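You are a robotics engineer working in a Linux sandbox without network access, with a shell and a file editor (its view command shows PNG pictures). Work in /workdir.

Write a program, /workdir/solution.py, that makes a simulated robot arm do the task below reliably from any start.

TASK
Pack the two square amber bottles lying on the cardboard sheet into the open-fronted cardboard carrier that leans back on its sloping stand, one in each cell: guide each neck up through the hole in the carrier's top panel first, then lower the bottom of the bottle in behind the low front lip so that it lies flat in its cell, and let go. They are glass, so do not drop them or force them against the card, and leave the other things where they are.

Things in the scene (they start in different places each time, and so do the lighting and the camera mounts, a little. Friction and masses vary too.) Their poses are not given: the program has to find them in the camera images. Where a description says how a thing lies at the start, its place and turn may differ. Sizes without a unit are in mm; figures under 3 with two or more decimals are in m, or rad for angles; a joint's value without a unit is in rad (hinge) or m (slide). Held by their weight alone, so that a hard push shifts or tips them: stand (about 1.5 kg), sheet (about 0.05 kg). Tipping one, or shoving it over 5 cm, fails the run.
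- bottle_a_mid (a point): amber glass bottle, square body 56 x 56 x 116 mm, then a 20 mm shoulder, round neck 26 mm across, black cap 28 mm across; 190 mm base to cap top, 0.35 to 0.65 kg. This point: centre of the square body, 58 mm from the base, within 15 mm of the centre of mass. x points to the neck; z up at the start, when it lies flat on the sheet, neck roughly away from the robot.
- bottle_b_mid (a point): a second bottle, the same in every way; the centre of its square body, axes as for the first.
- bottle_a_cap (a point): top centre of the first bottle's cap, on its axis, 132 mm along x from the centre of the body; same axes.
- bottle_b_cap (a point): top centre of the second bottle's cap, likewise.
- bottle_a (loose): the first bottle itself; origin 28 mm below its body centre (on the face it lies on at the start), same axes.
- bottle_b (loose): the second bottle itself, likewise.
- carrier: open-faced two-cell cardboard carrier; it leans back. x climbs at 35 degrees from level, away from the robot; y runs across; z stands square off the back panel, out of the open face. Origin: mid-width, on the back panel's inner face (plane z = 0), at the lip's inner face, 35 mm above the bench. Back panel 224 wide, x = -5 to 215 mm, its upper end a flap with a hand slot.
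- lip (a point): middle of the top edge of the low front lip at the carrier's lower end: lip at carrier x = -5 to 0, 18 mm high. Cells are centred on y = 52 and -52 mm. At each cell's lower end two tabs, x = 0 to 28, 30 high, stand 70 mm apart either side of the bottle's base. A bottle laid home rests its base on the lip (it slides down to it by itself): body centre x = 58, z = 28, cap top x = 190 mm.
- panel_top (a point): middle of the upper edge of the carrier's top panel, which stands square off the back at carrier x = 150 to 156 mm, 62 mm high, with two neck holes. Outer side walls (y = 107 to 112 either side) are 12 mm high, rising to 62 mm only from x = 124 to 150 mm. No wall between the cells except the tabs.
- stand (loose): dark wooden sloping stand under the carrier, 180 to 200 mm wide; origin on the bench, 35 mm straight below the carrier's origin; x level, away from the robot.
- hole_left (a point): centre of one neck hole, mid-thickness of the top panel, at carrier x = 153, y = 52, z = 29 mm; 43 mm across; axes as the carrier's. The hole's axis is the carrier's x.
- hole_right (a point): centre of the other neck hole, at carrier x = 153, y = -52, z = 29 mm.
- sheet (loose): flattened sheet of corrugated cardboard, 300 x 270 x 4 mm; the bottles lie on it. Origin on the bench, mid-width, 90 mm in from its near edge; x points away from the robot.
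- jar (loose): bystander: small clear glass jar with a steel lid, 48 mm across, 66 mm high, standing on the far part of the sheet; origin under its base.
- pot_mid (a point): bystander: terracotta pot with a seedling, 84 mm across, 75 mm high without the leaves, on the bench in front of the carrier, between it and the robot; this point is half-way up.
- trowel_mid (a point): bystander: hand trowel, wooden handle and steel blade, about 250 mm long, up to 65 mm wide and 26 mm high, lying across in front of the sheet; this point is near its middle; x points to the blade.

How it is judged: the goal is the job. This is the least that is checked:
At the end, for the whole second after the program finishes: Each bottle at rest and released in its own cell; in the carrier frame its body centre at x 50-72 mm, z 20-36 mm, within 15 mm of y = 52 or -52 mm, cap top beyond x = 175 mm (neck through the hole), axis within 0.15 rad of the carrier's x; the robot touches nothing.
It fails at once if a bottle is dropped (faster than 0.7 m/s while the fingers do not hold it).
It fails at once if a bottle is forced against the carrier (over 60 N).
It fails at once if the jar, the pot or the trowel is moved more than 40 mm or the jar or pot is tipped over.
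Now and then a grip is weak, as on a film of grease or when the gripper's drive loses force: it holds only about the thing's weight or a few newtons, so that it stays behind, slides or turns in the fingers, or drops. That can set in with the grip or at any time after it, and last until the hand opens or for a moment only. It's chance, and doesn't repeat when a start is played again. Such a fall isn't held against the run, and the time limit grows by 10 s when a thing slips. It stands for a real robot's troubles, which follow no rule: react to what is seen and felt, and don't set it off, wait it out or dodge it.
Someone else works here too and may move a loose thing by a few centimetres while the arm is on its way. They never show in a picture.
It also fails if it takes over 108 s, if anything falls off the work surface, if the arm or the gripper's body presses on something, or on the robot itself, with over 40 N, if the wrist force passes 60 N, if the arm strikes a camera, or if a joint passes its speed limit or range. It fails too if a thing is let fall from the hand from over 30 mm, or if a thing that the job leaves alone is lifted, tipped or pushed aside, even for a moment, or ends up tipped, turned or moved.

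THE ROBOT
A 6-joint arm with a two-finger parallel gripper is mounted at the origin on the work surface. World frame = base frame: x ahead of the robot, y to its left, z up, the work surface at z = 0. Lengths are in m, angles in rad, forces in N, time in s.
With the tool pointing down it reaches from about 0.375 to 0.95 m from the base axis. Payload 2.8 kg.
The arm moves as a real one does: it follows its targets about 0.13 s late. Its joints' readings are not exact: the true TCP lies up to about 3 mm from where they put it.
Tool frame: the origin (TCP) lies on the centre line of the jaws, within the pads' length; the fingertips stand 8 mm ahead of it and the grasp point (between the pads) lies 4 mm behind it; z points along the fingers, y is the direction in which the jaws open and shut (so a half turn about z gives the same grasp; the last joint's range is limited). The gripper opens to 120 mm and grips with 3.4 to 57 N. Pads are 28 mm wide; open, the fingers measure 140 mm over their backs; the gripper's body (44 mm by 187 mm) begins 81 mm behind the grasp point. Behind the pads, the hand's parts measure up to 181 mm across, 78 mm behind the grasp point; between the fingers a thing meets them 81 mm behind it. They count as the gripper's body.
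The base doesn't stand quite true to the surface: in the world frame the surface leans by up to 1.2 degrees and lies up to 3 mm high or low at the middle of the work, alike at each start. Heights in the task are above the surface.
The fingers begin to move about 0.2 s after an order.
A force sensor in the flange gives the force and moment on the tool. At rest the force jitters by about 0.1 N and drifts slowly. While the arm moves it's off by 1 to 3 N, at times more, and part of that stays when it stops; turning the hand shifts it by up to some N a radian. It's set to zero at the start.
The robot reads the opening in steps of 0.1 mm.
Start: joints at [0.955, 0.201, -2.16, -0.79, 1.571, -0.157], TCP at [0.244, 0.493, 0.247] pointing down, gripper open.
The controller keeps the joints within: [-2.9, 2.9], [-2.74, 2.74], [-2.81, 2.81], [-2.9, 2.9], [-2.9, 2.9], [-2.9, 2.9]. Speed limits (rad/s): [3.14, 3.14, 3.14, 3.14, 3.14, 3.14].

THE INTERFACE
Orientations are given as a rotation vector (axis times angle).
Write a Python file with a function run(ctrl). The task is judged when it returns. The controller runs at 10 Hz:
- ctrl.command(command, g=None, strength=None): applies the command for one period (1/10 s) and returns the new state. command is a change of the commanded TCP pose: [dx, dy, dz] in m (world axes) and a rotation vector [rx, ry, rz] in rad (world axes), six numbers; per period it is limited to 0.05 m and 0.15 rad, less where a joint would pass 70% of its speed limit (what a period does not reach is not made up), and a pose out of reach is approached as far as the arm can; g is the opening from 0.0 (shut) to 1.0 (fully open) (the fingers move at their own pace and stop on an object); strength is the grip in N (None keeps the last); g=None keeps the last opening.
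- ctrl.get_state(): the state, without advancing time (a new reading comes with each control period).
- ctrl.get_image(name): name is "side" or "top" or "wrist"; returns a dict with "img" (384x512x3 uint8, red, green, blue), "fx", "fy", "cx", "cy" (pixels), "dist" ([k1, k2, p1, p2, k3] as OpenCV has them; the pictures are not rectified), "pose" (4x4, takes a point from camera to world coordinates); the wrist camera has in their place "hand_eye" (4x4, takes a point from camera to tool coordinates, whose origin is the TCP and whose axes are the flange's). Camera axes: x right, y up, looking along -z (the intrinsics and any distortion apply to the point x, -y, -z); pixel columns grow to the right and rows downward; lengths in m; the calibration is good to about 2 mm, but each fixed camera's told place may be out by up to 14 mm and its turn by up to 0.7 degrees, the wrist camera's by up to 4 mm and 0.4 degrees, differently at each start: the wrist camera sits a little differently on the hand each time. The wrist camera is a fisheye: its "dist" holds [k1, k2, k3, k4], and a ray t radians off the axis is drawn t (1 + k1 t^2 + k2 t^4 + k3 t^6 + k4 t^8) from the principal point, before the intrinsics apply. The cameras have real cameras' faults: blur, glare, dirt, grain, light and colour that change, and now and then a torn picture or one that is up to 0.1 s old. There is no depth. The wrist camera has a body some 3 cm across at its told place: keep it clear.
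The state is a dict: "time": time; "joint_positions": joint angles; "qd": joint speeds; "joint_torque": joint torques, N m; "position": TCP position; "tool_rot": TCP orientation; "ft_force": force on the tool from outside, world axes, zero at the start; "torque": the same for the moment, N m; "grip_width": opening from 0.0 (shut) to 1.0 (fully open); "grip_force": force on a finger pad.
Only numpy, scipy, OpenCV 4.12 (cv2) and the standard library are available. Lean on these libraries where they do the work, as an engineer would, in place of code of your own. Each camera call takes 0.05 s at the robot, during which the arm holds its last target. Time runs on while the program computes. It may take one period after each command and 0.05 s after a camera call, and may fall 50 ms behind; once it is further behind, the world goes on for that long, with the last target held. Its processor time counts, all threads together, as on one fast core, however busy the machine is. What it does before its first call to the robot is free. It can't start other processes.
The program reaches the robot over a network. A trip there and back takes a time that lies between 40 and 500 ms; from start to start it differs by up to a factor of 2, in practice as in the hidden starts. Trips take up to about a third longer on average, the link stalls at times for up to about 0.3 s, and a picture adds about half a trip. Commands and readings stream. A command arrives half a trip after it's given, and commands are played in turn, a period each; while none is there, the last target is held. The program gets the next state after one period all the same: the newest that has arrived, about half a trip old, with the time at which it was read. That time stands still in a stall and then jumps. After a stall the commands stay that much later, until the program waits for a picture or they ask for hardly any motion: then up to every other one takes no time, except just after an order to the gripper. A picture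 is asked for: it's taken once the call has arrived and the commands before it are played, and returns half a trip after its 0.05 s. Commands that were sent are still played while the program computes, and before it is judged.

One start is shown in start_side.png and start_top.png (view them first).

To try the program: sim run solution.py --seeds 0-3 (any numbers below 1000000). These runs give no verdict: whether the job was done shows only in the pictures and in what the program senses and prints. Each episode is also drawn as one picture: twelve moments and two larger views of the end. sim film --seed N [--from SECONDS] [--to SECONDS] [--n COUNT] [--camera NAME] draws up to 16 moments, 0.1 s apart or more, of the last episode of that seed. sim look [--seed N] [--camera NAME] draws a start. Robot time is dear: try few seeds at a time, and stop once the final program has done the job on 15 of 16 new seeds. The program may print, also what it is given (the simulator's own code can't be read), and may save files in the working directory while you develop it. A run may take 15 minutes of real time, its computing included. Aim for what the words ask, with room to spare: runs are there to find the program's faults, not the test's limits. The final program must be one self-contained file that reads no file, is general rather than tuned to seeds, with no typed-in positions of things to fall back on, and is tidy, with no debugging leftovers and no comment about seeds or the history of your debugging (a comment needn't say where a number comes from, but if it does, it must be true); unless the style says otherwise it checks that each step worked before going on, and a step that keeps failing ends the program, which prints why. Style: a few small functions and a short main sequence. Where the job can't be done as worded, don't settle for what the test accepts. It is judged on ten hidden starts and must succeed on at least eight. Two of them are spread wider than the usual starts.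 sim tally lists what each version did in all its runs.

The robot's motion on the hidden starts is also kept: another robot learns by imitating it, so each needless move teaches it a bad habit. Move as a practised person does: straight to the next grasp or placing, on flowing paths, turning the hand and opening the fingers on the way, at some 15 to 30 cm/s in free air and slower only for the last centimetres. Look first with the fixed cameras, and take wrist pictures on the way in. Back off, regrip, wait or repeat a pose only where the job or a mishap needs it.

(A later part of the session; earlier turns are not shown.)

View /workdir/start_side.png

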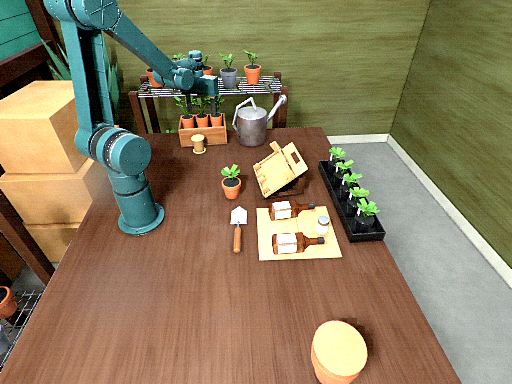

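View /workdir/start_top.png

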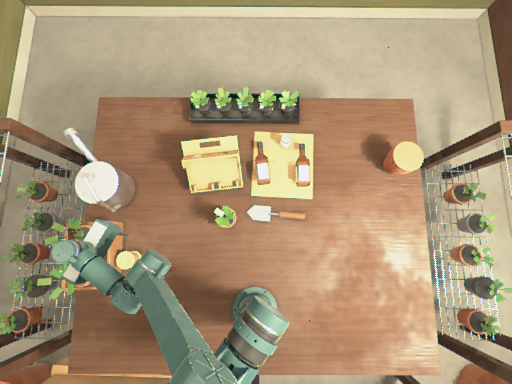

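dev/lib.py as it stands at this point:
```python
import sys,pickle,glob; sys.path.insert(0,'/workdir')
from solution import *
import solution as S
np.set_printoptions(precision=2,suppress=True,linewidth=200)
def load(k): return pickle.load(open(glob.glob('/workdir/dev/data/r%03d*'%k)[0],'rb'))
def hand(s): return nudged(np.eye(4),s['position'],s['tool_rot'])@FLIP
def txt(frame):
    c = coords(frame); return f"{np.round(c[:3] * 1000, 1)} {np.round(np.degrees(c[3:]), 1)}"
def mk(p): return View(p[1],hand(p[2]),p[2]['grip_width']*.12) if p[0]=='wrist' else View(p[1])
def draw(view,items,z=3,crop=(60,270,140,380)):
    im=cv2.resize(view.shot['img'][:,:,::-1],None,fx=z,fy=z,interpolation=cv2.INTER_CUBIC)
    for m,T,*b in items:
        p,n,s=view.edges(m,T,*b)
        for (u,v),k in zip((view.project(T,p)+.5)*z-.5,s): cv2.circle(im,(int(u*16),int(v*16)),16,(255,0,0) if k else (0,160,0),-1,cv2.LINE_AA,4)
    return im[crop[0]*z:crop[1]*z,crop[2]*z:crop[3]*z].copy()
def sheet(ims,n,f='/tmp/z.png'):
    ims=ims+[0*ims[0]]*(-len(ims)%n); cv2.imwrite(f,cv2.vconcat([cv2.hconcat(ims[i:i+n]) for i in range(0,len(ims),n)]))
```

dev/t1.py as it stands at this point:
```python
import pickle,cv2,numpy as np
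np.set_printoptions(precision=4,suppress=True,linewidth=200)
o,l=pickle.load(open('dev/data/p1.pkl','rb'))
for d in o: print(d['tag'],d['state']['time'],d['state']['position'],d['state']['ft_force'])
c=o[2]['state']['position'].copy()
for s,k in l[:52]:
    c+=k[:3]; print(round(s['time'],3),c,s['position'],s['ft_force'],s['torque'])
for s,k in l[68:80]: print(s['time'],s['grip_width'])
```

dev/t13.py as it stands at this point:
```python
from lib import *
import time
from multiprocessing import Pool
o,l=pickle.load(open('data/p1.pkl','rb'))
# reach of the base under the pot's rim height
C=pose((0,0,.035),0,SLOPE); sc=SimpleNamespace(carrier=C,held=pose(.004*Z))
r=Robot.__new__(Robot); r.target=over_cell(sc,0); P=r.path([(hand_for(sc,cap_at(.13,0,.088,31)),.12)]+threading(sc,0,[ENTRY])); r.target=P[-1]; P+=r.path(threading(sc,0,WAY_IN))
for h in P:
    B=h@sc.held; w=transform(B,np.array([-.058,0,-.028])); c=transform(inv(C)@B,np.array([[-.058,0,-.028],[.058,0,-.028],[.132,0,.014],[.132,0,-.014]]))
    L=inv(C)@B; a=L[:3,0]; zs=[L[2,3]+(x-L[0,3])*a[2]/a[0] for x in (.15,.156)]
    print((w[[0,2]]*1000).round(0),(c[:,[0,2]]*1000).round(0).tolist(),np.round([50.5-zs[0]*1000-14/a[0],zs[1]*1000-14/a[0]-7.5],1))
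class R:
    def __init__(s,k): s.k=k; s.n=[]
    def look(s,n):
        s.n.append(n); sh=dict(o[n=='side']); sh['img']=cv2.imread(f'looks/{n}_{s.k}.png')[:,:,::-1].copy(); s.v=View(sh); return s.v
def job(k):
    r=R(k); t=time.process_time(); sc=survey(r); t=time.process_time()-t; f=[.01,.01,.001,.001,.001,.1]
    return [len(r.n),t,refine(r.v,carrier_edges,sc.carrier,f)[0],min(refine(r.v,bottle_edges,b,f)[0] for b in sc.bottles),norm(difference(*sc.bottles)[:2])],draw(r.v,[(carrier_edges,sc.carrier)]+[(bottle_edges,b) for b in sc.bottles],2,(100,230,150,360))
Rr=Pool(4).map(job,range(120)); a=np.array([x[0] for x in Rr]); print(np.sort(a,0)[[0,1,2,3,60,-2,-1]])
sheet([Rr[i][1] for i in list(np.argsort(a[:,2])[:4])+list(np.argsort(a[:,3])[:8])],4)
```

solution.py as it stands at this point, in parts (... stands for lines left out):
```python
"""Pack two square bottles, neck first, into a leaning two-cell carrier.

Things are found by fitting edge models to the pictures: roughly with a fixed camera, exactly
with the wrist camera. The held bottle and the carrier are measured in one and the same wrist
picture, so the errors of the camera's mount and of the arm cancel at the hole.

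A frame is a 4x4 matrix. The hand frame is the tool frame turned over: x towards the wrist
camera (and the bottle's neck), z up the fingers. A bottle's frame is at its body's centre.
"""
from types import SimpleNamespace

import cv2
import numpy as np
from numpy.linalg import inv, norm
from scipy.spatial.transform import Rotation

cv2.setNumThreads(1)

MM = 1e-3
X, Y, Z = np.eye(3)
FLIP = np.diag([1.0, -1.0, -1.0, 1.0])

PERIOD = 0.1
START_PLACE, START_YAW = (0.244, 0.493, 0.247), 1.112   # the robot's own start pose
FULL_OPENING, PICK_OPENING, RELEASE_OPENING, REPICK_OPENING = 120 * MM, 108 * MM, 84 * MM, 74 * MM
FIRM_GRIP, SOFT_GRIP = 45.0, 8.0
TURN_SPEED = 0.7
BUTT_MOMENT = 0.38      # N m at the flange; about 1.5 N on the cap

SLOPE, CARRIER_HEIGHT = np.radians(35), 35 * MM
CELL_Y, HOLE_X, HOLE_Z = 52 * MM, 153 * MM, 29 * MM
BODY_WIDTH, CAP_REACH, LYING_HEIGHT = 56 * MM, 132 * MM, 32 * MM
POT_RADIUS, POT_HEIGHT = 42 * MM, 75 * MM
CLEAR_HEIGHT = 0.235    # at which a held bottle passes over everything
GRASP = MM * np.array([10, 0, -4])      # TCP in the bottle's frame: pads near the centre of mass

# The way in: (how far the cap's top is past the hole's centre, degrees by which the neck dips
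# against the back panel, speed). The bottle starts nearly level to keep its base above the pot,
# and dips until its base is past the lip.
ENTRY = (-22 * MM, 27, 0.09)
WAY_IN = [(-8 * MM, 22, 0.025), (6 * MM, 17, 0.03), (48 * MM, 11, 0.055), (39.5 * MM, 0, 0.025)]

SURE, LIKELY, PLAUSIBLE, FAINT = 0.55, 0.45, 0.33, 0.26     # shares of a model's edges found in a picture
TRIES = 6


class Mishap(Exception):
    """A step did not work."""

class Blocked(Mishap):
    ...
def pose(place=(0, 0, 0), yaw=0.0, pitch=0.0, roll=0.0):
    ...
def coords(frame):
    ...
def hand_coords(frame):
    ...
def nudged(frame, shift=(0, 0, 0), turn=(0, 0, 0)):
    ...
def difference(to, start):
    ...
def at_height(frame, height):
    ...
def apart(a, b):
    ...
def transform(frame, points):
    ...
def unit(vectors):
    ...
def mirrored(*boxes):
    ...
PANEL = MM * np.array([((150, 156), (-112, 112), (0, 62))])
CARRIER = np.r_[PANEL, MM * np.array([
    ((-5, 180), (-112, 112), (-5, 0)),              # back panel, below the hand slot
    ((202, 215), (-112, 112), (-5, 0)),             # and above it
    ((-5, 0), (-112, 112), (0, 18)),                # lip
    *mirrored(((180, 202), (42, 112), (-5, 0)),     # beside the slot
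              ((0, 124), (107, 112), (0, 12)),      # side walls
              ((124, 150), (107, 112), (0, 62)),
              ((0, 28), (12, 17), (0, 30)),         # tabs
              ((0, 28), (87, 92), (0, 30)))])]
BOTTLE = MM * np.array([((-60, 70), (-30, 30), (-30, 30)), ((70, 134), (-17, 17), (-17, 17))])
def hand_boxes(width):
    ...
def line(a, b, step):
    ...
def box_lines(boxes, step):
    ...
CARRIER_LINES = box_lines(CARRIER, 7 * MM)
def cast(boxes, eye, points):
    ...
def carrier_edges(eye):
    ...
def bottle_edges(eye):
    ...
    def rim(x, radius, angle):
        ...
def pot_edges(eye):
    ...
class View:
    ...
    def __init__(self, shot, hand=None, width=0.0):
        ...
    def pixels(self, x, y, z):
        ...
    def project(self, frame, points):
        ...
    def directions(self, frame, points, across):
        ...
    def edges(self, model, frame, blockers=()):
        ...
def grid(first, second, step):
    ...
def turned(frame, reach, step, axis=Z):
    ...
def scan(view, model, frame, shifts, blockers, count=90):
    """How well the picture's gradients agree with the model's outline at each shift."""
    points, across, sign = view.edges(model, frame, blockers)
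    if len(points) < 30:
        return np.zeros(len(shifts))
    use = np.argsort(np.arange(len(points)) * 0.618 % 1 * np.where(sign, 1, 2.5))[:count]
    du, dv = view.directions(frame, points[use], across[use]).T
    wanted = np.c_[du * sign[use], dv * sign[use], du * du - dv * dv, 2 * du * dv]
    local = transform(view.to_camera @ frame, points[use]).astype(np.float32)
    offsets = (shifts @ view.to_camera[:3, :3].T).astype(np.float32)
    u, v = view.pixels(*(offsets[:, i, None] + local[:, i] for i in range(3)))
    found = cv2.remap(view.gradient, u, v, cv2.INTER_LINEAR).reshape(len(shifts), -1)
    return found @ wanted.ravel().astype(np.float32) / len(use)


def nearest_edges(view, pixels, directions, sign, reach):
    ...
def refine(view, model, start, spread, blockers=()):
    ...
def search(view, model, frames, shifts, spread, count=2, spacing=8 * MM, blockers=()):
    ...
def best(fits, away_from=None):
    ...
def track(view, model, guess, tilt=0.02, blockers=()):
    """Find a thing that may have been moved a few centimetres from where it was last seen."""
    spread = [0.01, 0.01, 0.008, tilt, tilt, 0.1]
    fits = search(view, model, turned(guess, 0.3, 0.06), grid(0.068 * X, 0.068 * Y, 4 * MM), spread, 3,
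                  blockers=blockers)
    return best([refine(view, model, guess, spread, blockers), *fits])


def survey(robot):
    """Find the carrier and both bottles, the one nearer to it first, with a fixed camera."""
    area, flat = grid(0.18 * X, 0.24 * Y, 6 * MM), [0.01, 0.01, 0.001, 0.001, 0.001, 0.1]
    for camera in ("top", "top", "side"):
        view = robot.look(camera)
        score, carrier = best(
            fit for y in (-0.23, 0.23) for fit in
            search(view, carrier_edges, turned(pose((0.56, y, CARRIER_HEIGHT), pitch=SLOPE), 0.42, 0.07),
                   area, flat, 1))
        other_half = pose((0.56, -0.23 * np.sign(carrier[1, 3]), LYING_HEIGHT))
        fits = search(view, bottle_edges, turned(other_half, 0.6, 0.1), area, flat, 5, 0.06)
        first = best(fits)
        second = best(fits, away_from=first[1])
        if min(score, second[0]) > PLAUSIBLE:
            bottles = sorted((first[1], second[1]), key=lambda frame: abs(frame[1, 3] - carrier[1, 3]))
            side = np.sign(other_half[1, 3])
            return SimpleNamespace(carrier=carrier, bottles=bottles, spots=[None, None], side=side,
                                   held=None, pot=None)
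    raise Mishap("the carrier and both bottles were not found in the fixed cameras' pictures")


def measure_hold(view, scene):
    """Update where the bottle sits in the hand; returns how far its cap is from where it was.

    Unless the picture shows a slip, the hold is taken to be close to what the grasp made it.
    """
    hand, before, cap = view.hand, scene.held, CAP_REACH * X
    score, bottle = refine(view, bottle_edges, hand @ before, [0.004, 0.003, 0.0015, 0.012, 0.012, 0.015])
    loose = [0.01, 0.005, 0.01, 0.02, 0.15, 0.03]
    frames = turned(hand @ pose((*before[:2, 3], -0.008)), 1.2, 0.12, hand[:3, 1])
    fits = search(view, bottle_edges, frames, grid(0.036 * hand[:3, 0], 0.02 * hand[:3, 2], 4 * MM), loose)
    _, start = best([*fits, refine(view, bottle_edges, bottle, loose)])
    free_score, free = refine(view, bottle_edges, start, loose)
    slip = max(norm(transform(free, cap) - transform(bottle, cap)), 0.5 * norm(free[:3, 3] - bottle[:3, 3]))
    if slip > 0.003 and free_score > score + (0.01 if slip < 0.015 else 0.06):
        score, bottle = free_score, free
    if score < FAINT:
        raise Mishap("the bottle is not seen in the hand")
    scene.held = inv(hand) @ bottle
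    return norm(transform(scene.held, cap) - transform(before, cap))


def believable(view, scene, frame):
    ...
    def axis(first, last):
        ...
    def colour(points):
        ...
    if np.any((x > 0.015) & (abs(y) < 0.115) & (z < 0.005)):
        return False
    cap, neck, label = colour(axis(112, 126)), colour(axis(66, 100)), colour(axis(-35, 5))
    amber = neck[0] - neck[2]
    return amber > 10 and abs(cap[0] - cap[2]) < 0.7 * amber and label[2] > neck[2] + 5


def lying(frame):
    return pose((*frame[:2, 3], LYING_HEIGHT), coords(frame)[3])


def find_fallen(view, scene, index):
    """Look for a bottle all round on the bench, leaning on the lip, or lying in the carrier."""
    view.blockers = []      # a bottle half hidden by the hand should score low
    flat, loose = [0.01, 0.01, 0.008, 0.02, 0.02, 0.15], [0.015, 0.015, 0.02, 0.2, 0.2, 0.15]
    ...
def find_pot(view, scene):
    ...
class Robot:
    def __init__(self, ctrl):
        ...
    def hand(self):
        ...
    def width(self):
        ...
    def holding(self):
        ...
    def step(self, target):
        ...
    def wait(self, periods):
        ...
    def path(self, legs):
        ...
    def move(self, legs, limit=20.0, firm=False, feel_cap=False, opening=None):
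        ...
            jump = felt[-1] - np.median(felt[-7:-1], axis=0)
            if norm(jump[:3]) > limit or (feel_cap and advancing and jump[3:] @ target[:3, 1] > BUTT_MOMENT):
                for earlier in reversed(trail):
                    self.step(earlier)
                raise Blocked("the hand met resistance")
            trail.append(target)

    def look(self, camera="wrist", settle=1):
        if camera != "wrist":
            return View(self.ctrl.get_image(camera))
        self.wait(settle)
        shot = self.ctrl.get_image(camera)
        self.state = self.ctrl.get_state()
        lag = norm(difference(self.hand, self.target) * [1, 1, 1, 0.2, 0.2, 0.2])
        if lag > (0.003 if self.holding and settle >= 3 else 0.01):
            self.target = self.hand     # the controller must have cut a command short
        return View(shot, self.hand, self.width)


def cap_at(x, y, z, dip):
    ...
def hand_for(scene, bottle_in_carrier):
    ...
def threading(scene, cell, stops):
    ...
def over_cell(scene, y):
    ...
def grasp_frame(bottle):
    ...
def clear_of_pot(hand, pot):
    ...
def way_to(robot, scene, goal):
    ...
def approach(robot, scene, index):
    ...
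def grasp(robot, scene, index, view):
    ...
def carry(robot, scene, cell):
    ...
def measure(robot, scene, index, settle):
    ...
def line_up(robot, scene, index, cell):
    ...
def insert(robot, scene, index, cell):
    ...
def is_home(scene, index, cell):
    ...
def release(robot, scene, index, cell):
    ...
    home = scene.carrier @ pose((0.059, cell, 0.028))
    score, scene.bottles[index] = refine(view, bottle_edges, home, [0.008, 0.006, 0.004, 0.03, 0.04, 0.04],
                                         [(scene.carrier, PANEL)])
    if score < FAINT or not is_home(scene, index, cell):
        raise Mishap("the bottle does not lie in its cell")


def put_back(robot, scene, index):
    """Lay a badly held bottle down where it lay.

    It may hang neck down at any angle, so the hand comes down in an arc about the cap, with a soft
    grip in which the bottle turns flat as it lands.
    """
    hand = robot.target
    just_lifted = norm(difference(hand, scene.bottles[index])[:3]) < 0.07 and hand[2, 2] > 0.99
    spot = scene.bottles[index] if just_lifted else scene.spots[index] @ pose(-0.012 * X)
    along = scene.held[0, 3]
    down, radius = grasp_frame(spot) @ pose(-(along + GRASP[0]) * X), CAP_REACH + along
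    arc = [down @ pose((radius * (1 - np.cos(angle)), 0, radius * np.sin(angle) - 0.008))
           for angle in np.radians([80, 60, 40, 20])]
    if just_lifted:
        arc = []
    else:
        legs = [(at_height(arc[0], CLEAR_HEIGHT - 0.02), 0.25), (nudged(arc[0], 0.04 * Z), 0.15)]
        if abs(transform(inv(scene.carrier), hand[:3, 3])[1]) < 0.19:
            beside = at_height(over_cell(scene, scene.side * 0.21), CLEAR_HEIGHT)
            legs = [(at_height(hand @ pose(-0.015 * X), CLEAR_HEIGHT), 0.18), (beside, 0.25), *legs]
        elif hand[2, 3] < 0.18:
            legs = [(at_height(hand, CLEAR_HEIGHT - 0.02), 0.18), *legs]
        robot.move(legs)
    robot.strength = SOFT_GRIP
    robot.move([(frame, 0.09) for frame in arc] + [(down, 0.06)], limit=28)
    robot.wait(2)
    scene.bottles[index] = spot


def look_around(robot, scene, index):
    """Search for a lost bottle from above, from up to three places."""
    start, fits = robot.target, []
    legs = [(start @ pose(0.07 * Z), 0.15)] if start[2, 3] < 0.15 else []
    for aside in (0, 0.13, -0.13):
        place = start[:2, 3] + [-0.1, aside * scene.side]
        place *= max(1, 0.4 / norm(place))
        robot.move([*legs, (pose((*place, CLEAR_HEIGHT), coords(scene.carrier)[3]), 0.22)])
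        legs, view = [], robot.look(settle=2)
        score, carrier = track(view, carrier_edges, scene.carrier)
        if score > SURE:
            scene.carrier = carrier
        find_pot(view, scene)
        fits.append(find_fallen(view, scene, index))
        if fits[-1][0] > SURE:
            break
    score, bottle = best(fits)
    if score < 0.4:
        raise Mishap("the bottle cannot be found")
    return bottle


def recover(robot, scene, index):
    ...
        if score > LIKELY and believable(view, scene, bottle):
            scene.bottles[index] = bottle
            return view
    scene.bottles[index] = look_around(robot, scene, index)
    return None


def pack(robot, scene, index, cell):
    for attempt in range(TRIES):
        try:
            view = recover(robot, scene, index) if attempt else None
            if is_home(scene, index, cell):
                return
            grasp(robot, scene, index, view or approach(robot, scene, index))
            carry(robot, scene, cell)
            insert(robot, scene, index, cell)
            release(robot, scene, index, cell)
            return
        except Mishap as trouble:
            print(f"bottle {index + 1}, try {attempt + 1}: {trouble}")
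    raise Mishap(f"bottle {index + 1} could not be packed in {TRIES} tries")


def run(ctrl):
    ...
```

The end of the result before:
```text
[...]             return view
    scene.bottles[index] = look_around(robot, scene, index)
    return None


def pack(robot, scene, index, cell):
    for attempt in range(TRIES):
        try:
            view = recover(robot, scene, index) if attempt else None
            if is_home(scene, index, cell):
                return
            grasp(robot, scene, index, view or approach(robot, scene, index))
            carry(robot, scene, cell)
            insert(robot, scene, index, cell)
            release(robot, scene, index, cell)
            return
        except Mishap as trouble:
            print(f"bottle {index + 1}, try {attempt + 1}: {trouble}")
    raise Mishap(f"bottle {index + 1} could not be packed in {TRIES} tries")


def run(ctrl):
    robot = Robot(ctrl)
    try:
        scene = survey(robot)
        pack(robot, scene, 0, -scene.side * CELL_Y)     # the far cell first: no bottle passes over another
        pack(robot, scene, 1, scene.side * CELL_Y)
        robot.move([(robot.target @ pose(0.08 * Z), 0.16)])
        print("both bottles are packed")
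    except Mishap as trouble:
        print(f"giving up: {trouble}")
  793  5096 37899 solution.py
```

```bash
cd /workdir; python3 - <<'E'
exec(open('dev/ed.py').read())
rep("and of the arm cancel at the hole.","and of the arm largely cancel at the hole.")
rep("PERIOD = 0.1\n","PERIOD = 0.1\nWORK_X, WORK_Y = (0.38, 0.74), 0.47     # the part of the bench that is searched\n")
between("def survey(","def measure_hold",'''def survey(robot):
    """Find the carrier and both bottles, the one nearer to it first, with a fixed camera.

    The scene also keeps the side on which the bottles lie, the spots they were first picked from,
    the held bottle's frame in the hand, and the pot's rim once a mishap makes that matter.
    """
    half_area = grid(np.ptp(WORK_X) / 2 * X, WORK_Y / 2 * Y, 6 * MM)
    flat = [0.01, 0.01, 0.001, 0.001, 0.001, 0.1]

    def middle(side, height, pitch=0.0):
        return pose((np.mean(WORK_X), side * WORK_Y / 2, height), pitch=pitch)

    for camera in ("top", "top", "side"):
        view, fits = robot.look(camera), []
        for side in (-1, 1):
            frames = turned(middle(side, CARRIER_HEIGHT, SLOPE), 0.42, 0.07)
            fits += search(view, carrier_edges, frames, half_area, flat, 1)
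        score, carrier = best(fits)
        side = -np.sign(carrier[1, 3])
        fits = search(view, bottle_edges, turned(middle(side, LYING_HEIGHT), 0.6, 0.1), half_area, flat, 5, 0.06)
        _, first = best(fits)
        second_score, second = best(fits, away_from=first)
        if min(score, second_score) > PLAUSIBLE:
            bottles = sorted((first, second), key=lambda frame: side * frame[1, 3])
            return SimpleNamespace(carrier=carrier, bottles=bottles, side=side, spots=[None, None], held=None, pot=None)
    raise Mishap("the carrier and both bottles were not found in the fixed cameras' pictures")


''')
between("def put_back(","def look_around",'''def way_back(robot, scene, goal):
    """Legs that take a possibly dangling bottle up, past the carrier's side and down to the goal."""
    hand, legs = robot.target, [(at_height(goal, CLEAR_HEIGHT - 0.02), 0.25), (goal, 0.15)]
    if abs(transform(inv(scene.carrier), hand[:3, 3])[1]) < 0.19:
        out, beside = nudged(hand, 0.03 * scene.carrier[:3, 2]), over_cell(scene, scene.side * 0.21)
        return [(out, 0.15), (at_height(out, CLEAR_HEIGHT), 0.18), (at_height(beside, CLEAR_HEIGHT), 0.25), *legs]
    return [(at_height(hand, CLEAR_HEIGHT - 0.02), 0.18), *legs]


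def put_back(robot, scene, index):
    """Lay a badly held bottle down: at once if it is hardly lifted, else where it first lay.

    It may hang neck down at any angle, so the hand comes down in an arc about the cap, with a soft
    grip in which the bottle turns flat as it lands.
    """
    hand, along, arc = robot.target, scene.held[0, 3], []
    just_lifted = norm(difference(hand, scene.bottles[index])[:3]) < 0.07 and hand[2, 2] > 0.99
    spot = scene.bottles[index] if just_lifted else scene.spots[index] @ pose(-0.012 * X)
    down = grasp_frame(spot) @ pose(-(along + GRASP[0]) * X)
    if not just_lifted:
        arc = [down @ pose((CAP_REACH + along) * np.array([1 - np.cos(angle), 0, np.sin(angle)]) - 0.008 * Z)
               for angle in np.radians([80, 60, 40, 20])]
        robot.move(way_back(robot, scene, nudged(arc[0], 0.04 * Z)))
    robot.strength = SOFT_GRIP
    robot.move([(frame, 0.09) for frame in arc] + [(down, 0.06)], limit=28)
    robot.wait(2)
    scene.bottles[index] = spot


''')
rep("SURE, LIKELY, PLAUSIBLE, FAINT = 0.55, 0.45, 0.33, 0.26","SURE, LIKELY, PLAUSIBLE, FAINT = 0.55, 0.42, 0.33, 0.26")
rep("if score < 0.4:","if score < LIKELY:")
rep('''    def look(self, camera="wrist", settle=1):
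''','''    def look(self, camera="wrist", settle=1):
        """Take a picture; a wrist picture after `settle` periods in which the arm catches up."""
''')
rep('''def pack(robot, scene, index, cell):
''','''def pack(robot, scene, index, cell):
    """Pack one bottle, starting afresh from wherever it is after each mishap."""
''')
rep("def lying(frame):\n",'def lying(frame):\n    """A bottle flat on the bench or the sheet, below the frame and turned like it."""\n')
rep('''    use = np.argsort(''','''    # An even sample of the edges, denser on the outline.
    use = np.argsort(''')
save()
E
awk 'length>120' solution.py; cd dev; OMP_NUM_THREADS=1 python3 - <<'E'
from lib import *
from multiprocessing import Pool
for k in (3,4,5,7,8,9,14):
    log,pics=load(k); T=pose(START_PLACE,START_YAW); tg=[]
    for c,g,s in log: T=nudged(T,c[:3],c[3:]); tg.append(T)
    q=np.array([s['joint_positions'] for _,_,s in log])
    print(k,np.array([1000*norm(difference(hand(p[2]),tg[p[3]-1])*[1,1,1,.2,.2,.2]) for p in pics if p[0]=='wrist']).round(1),q[:,2].min().round(2),q[:,3].min().round(2))
o,l=pickle.load(open('data/p1.pkl','rb'))
class R:
    def __init__(s,k): s.k=k; s.n=0
    def look(s,n):
        s.n+=1; sh=dict(o[n=='side']); sh['img']=cv2.imread(f'looks/{n}_{s.k}.png')[:,:,::-1].copy(); return View(sh)
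a=[]
for k in range(120):
    r=R(k); sc=survey(r); a.append((r.n,apart(*sc.bottles),apart(sc.bottles[0],sc.carrier)<apart(sc.bottles[1],sc.carrier)))
print(np.min(a,0),np.max(a,0))
E
cd ..; sim run solution.py --seeds 1000-1003
```

```text
3 [1.8 1.3 0.5 2.7 3.  1.7 0.4 1.5] -2.61 -2.55
4 [0.7 1.5 0.5 1.8 2.3 1.1 0.6 2.4] -2.52 -2.37
5 [1.3 1.8 0.4 2.3 1.9 1.6 0.5 2.3] -2.57 -2.48
7 [1.4 1.1 0.8 1.9 1.6 1.1 0.5 2.4] -2.49 -2.43
8 [1.3 1.3 0.5 2.  1.9 1.2 0.5 1.8] -2.61 -2.35
9 [1.  1.4 0.6 2.5 2.8 1.3 0.8 2.4] -2.56 -2.42
14 [1.3 1.3 0.4 1.8 3.1 1.  0.8 1.6] -2.66 -2.65
[1.   0.16 1.  ] [1.   0.19 1.  ]
seed 1000: ran (31.91 s, 1.6 s of it while the program computed)
  peaks (forces smoothed over 0.04 s; joint_speed as a share of its limit): {'wrist_N': 7.08, 'joint_speed': 0.31}
  printed:
    both bottles are packed
seed 1001: ran (33.02 s, 1.66 s of it while the program computed)
  peaks (forces smoothed over 0.04 s; joint_speed as a share of its limit): {'wrist_N': 7.84, 'joint_speed': 0.34}
  printed:
    both bottles are packed
seed 1002: ran (31.6 s, 1.73 s of it while the program computed)
  peaks (forces smoothed over 0.04 s; joint_speed as a share of its limit): {'wrist_N': 6.99, 'joint_speed': 0.28}
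  printed:
    both bottles are packed
seed 1003: ran (31.58 s, 1.62 s of it while the program computed)
  peaks (forces smoothed over 0.04 s; joint_speed as a share of its limit): {'wrist_N': 4.83, 'joint_speed': 0.37}
  printed:
    both bottles are packed
seed 1000 drawn, picture: /workdir/pics/film_26_1000.png
seed 1001 drawn, picture: /workdir/pics/film_26_1001.png
seed 1002 drawn, picture: /workdir/pics/film_26_1002.png
seed 1003 drawn, picture: /workdir/pics/film_26_1003.png
4 run
```

```bash
cd /workdir && ls pics | tail -8; md5sum solution.py; python3 -c "
import cv2,numpy as np,glob
r=[]
for s in range(1000,1004):
    im=cv2.imread(f'pics/film_26_{s}.png'); r.append(im[-450:])
cv2.imwrite('/tmp/m0.png',np.vstack([np.hstack(r[:2]),np.hstack(r[2:])]))
"; sim tally | tail -8
```

View /tmp/m0.png

```text
film_5_2.png
film_5_3.png
look_1.png
look_2.png
part_0_11.png
part_1_12.png
part_2_11.png
part_3_11.png
d97d542531531ef7091cbf870fc0a9eb  solution.py
version 9, dev/cur.py: 1 runs, on seeds 11; peak wrist force 42 N, highest fall 0 mm, largest shift of a thing to be left alone 0 mm
version 10, dev/cur.py: 1 runs, on seeds 12; peak wrist force 10 N, highest fall 39 mm, largest shift of a thing to be left alone 3 mm
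version 11, dev/cur.py: 1 runs, on seeds 11; peak wrist force 61 N, highest fall 15 mm, largest shift of a thing to be left alone 11 mm
version 12, dev/cur.py: 1 runs, on seeds 13; peak wrist force 5 N, highest fall 1 mm, largest shift of a thing to be left alone 0 mm
version 13, dev/cur.py: 1 runs, on seeds 11; peak wrist force 62 N, highest fall 20 mm, largest shift of a thing to be left alone 0 mm
version 14, dev/cur.py: 1 runs, on seeds 14; peak wrist force 17 N, highest fall 51 mm, largest shift of a thing to be left alone 5 mm
version 15, dev/cur.py: 1 runs, on seeds 11; peak wrist force 6 N, highest fall 15 mm, largest shift of a thing to be left alone 6 mm
version 16, solution.py as it stands: 4 runs, on seeds 1000-1003; peak wrist force 8 N, highest fall 1 mm, largest shift of a thing to be left alone 0 mm
```

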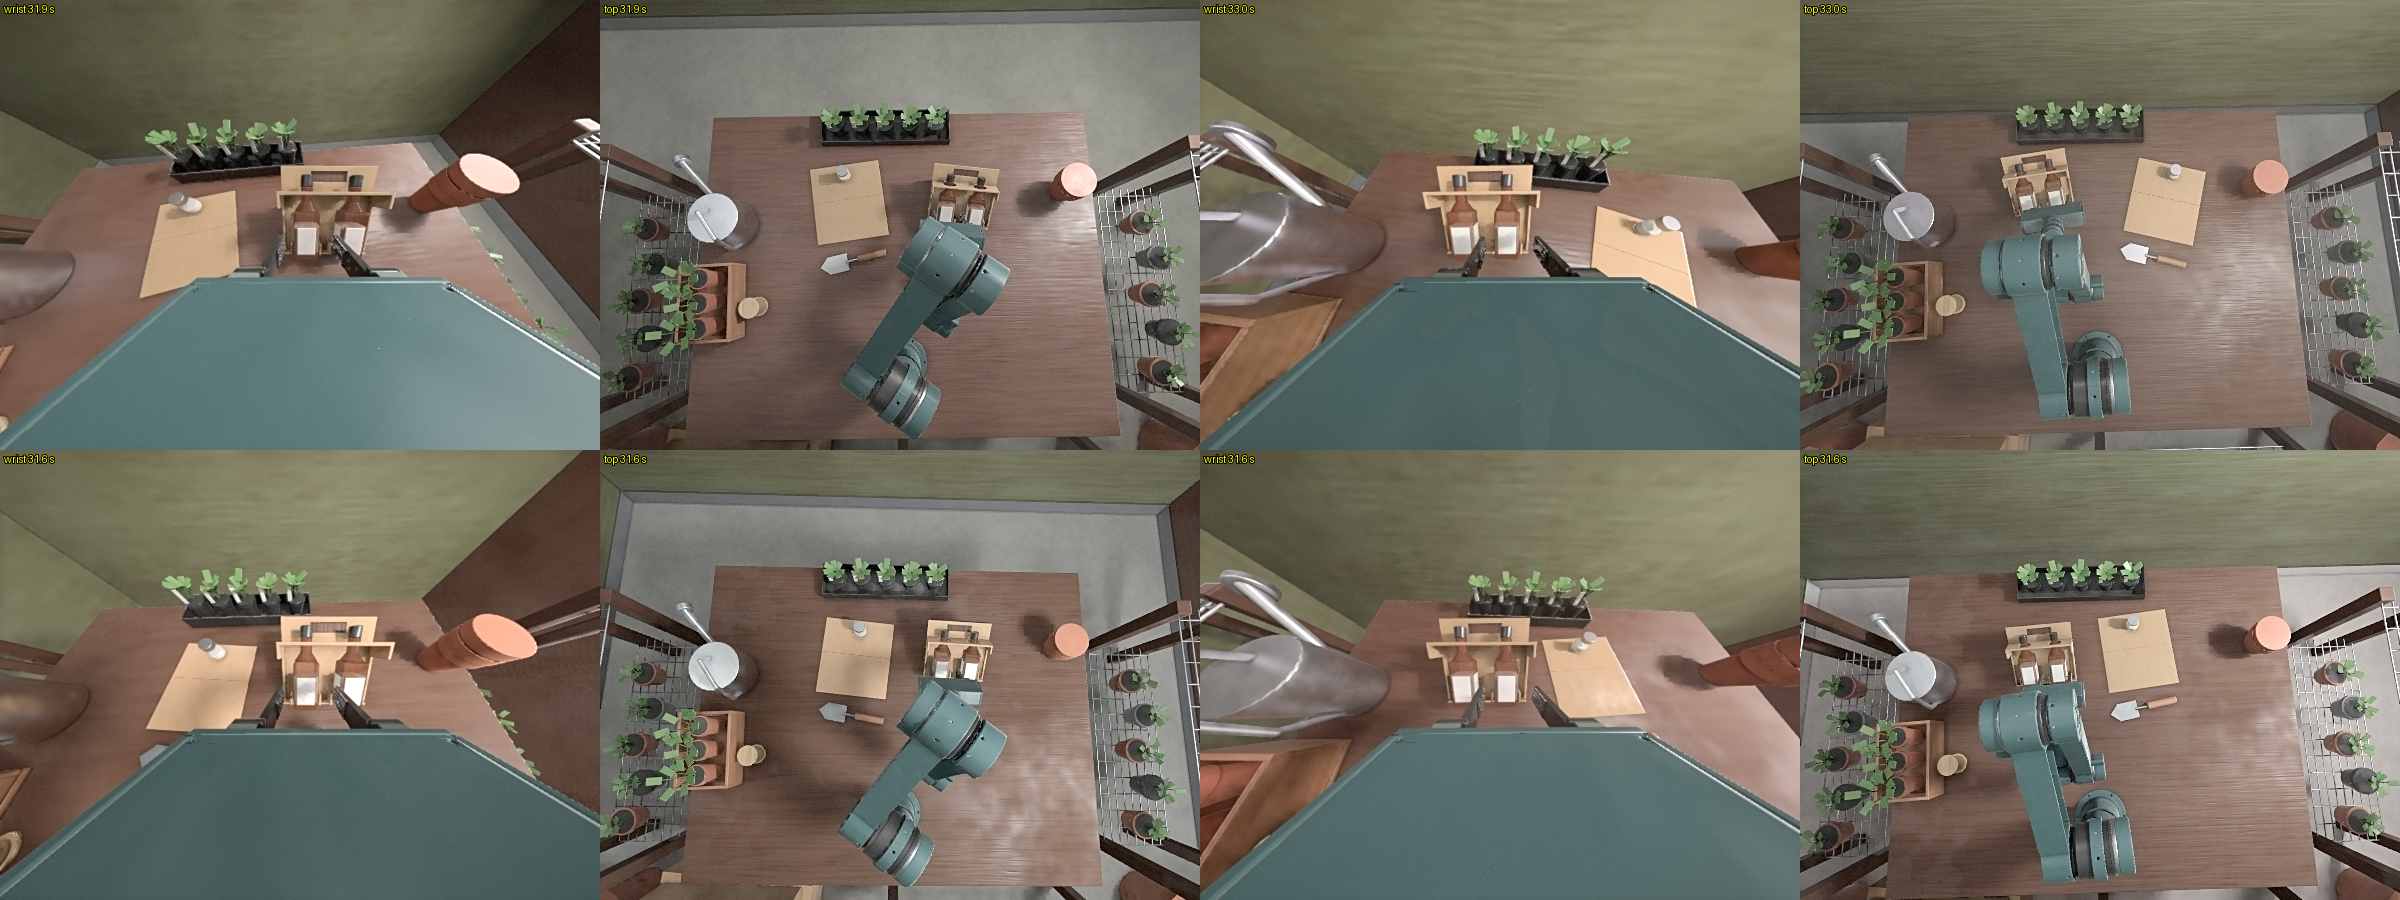

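```bash
cd /workdir && sim run solution.py --seeds 1004-1007
```

```text
seed 1004: ran (31.73 s, 1.66 s of it while the program computed)
  peaks (forces smoothed over 0.04 s; joint_speed as a share of its limit): {'wrist_N': 7.29, 'joint_speed': 0.3}
  printed:
    both bottles are packed
seed 1005: ran (31.92 s, 1.68 s of it while the program computed)
  peaks (forces smoothed over 0.04 s; joint_speed as a share of its limit): {'wrist_N': 7.81, 'joint_speed': 0.36}
  printed:
    both bottles are packed
seed 1006: ran (32.0 s, 1.61 s of it while the program computed)
  peaks (forces smoothed over 0.04 s; joint_speed as a share of its limit): {'wrist_N': 7.78, 'joint_speed': 0.27}
  printed:
    both bottles are packed
seed 1007: ran (32.65 s, 1.65 s of it while the program computed)
  peaks (forces smoothed over 0.04 s; joint_speed as a share of its limit): {'wrist_N': 6.14, 'joint_speed': 0.35}
  printed:
    both bottles are packed
seed 1004 drawn, picture: /workdir/pics/film_30_1004.png
seed 1005 drawn, picture: /workdir/pics/film_30_1005.png
seed 1006 drawn, picture: /workdir/pics/film_30_1006.png
seed 1007 drawn, picture: /workdir/pics/film_30_1007.png
4 run
```

```bash
cd /workdir && cat > dev/ends.py <<'E'
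import cv2,numpy as np,glob,sys
r=[cv2.imread(sorted(glob.glob(f'pics/film_*_{s}.png'))[-1])[-450:] for s in range(int(sys.argv[1]),int(sys.argv[1])+4)]
cv2.imwrite('/tmp/m0.png',np.vstack([np.hstack(r[:2]),np.hstack(r[2:])]))
E
python3 dev/ends.py 1004; sim tally | tail -1
```

View /tmp/m0.png

```text
version 16, solution.py as it stands: 8 runs, on seeds 1000-1007; peak wrist force 8 N, highest fall 1 mm, largest shift of a thing to be left alone 0 mm
```

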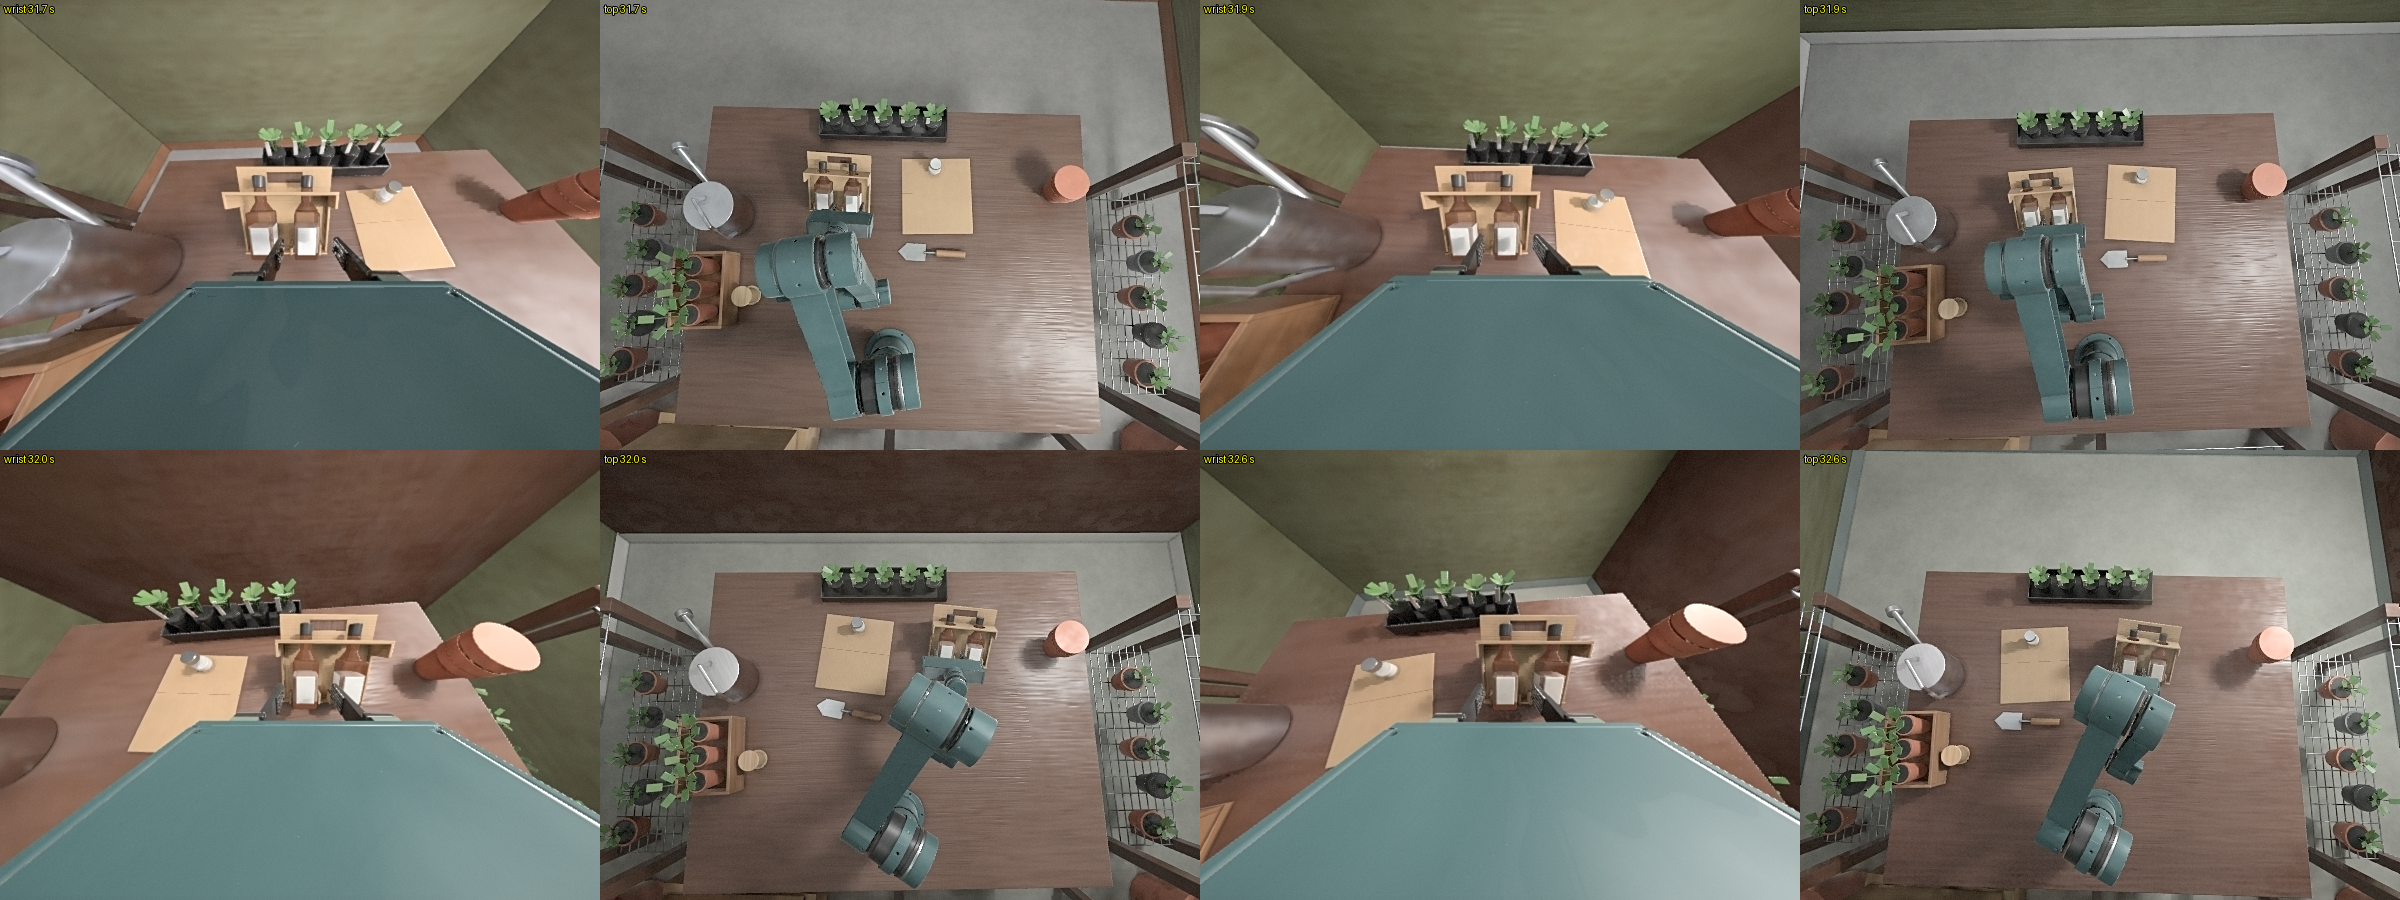

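```bash
cd /workdir && sim run solution.py --seeds 1008-1011; python3 dev/ends.py 1008; sim tally | tail -1
```

View /tmp/m0.png

```text
seed 1008: ran (32.48 s, 1.7 s of it while the program computed)
  peaks (forces smoothed over 0.04 s; joint_speed as a share of its limit): {'wrist_N': 7.55, 'joint_speed': 0.29}
  printed:
    both bottles are packed
seed 1009: ran (32.67 s, 1.7 s of it while the program computed)
  peaks (forces smoothed over 0.04 s; joint_speed as a share of its limit): {'wrist_N': 7.19, 'joint_speed': 0.25}
  printed:
    both bottles are packed
seed 1010: ran (32.44 s, 1.79 s of it while the program computed)
  peaks (forces smoothed over 0.04 s; joint_speed as a share of its limit): {'wrist_N': 7.22, 'joint_speed': 0.26}
  printed:
    both bottles are packed
seed 1011: ran (31.23 s, 1.77 s of it while the program computed)
  peaks (forces smoothed over 0.04 s; joint_speed as a share of its limit): {'wrist_N': 5.62, 'joint_speed': 0.34}
  printed:
    both bottles are packed
seed 1008 drawn, picture: /workdir/pics/film_34_1008.png
seed 1009 drawn, picture: /workdir/pics/film_34_1009.png
seed 1010 drawn, picture: /workdir/pics/film_34_1010.png
seed 1011 drawn, picture: /workdir/pics/film_34_1011.png
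4 run
version 16, solution.py as it stands: 12 runs, on seeds 1000-1011; peak wrist force 8 N, highest fall 1 mm, largest shift of a thing to be left alone 0 mm
```

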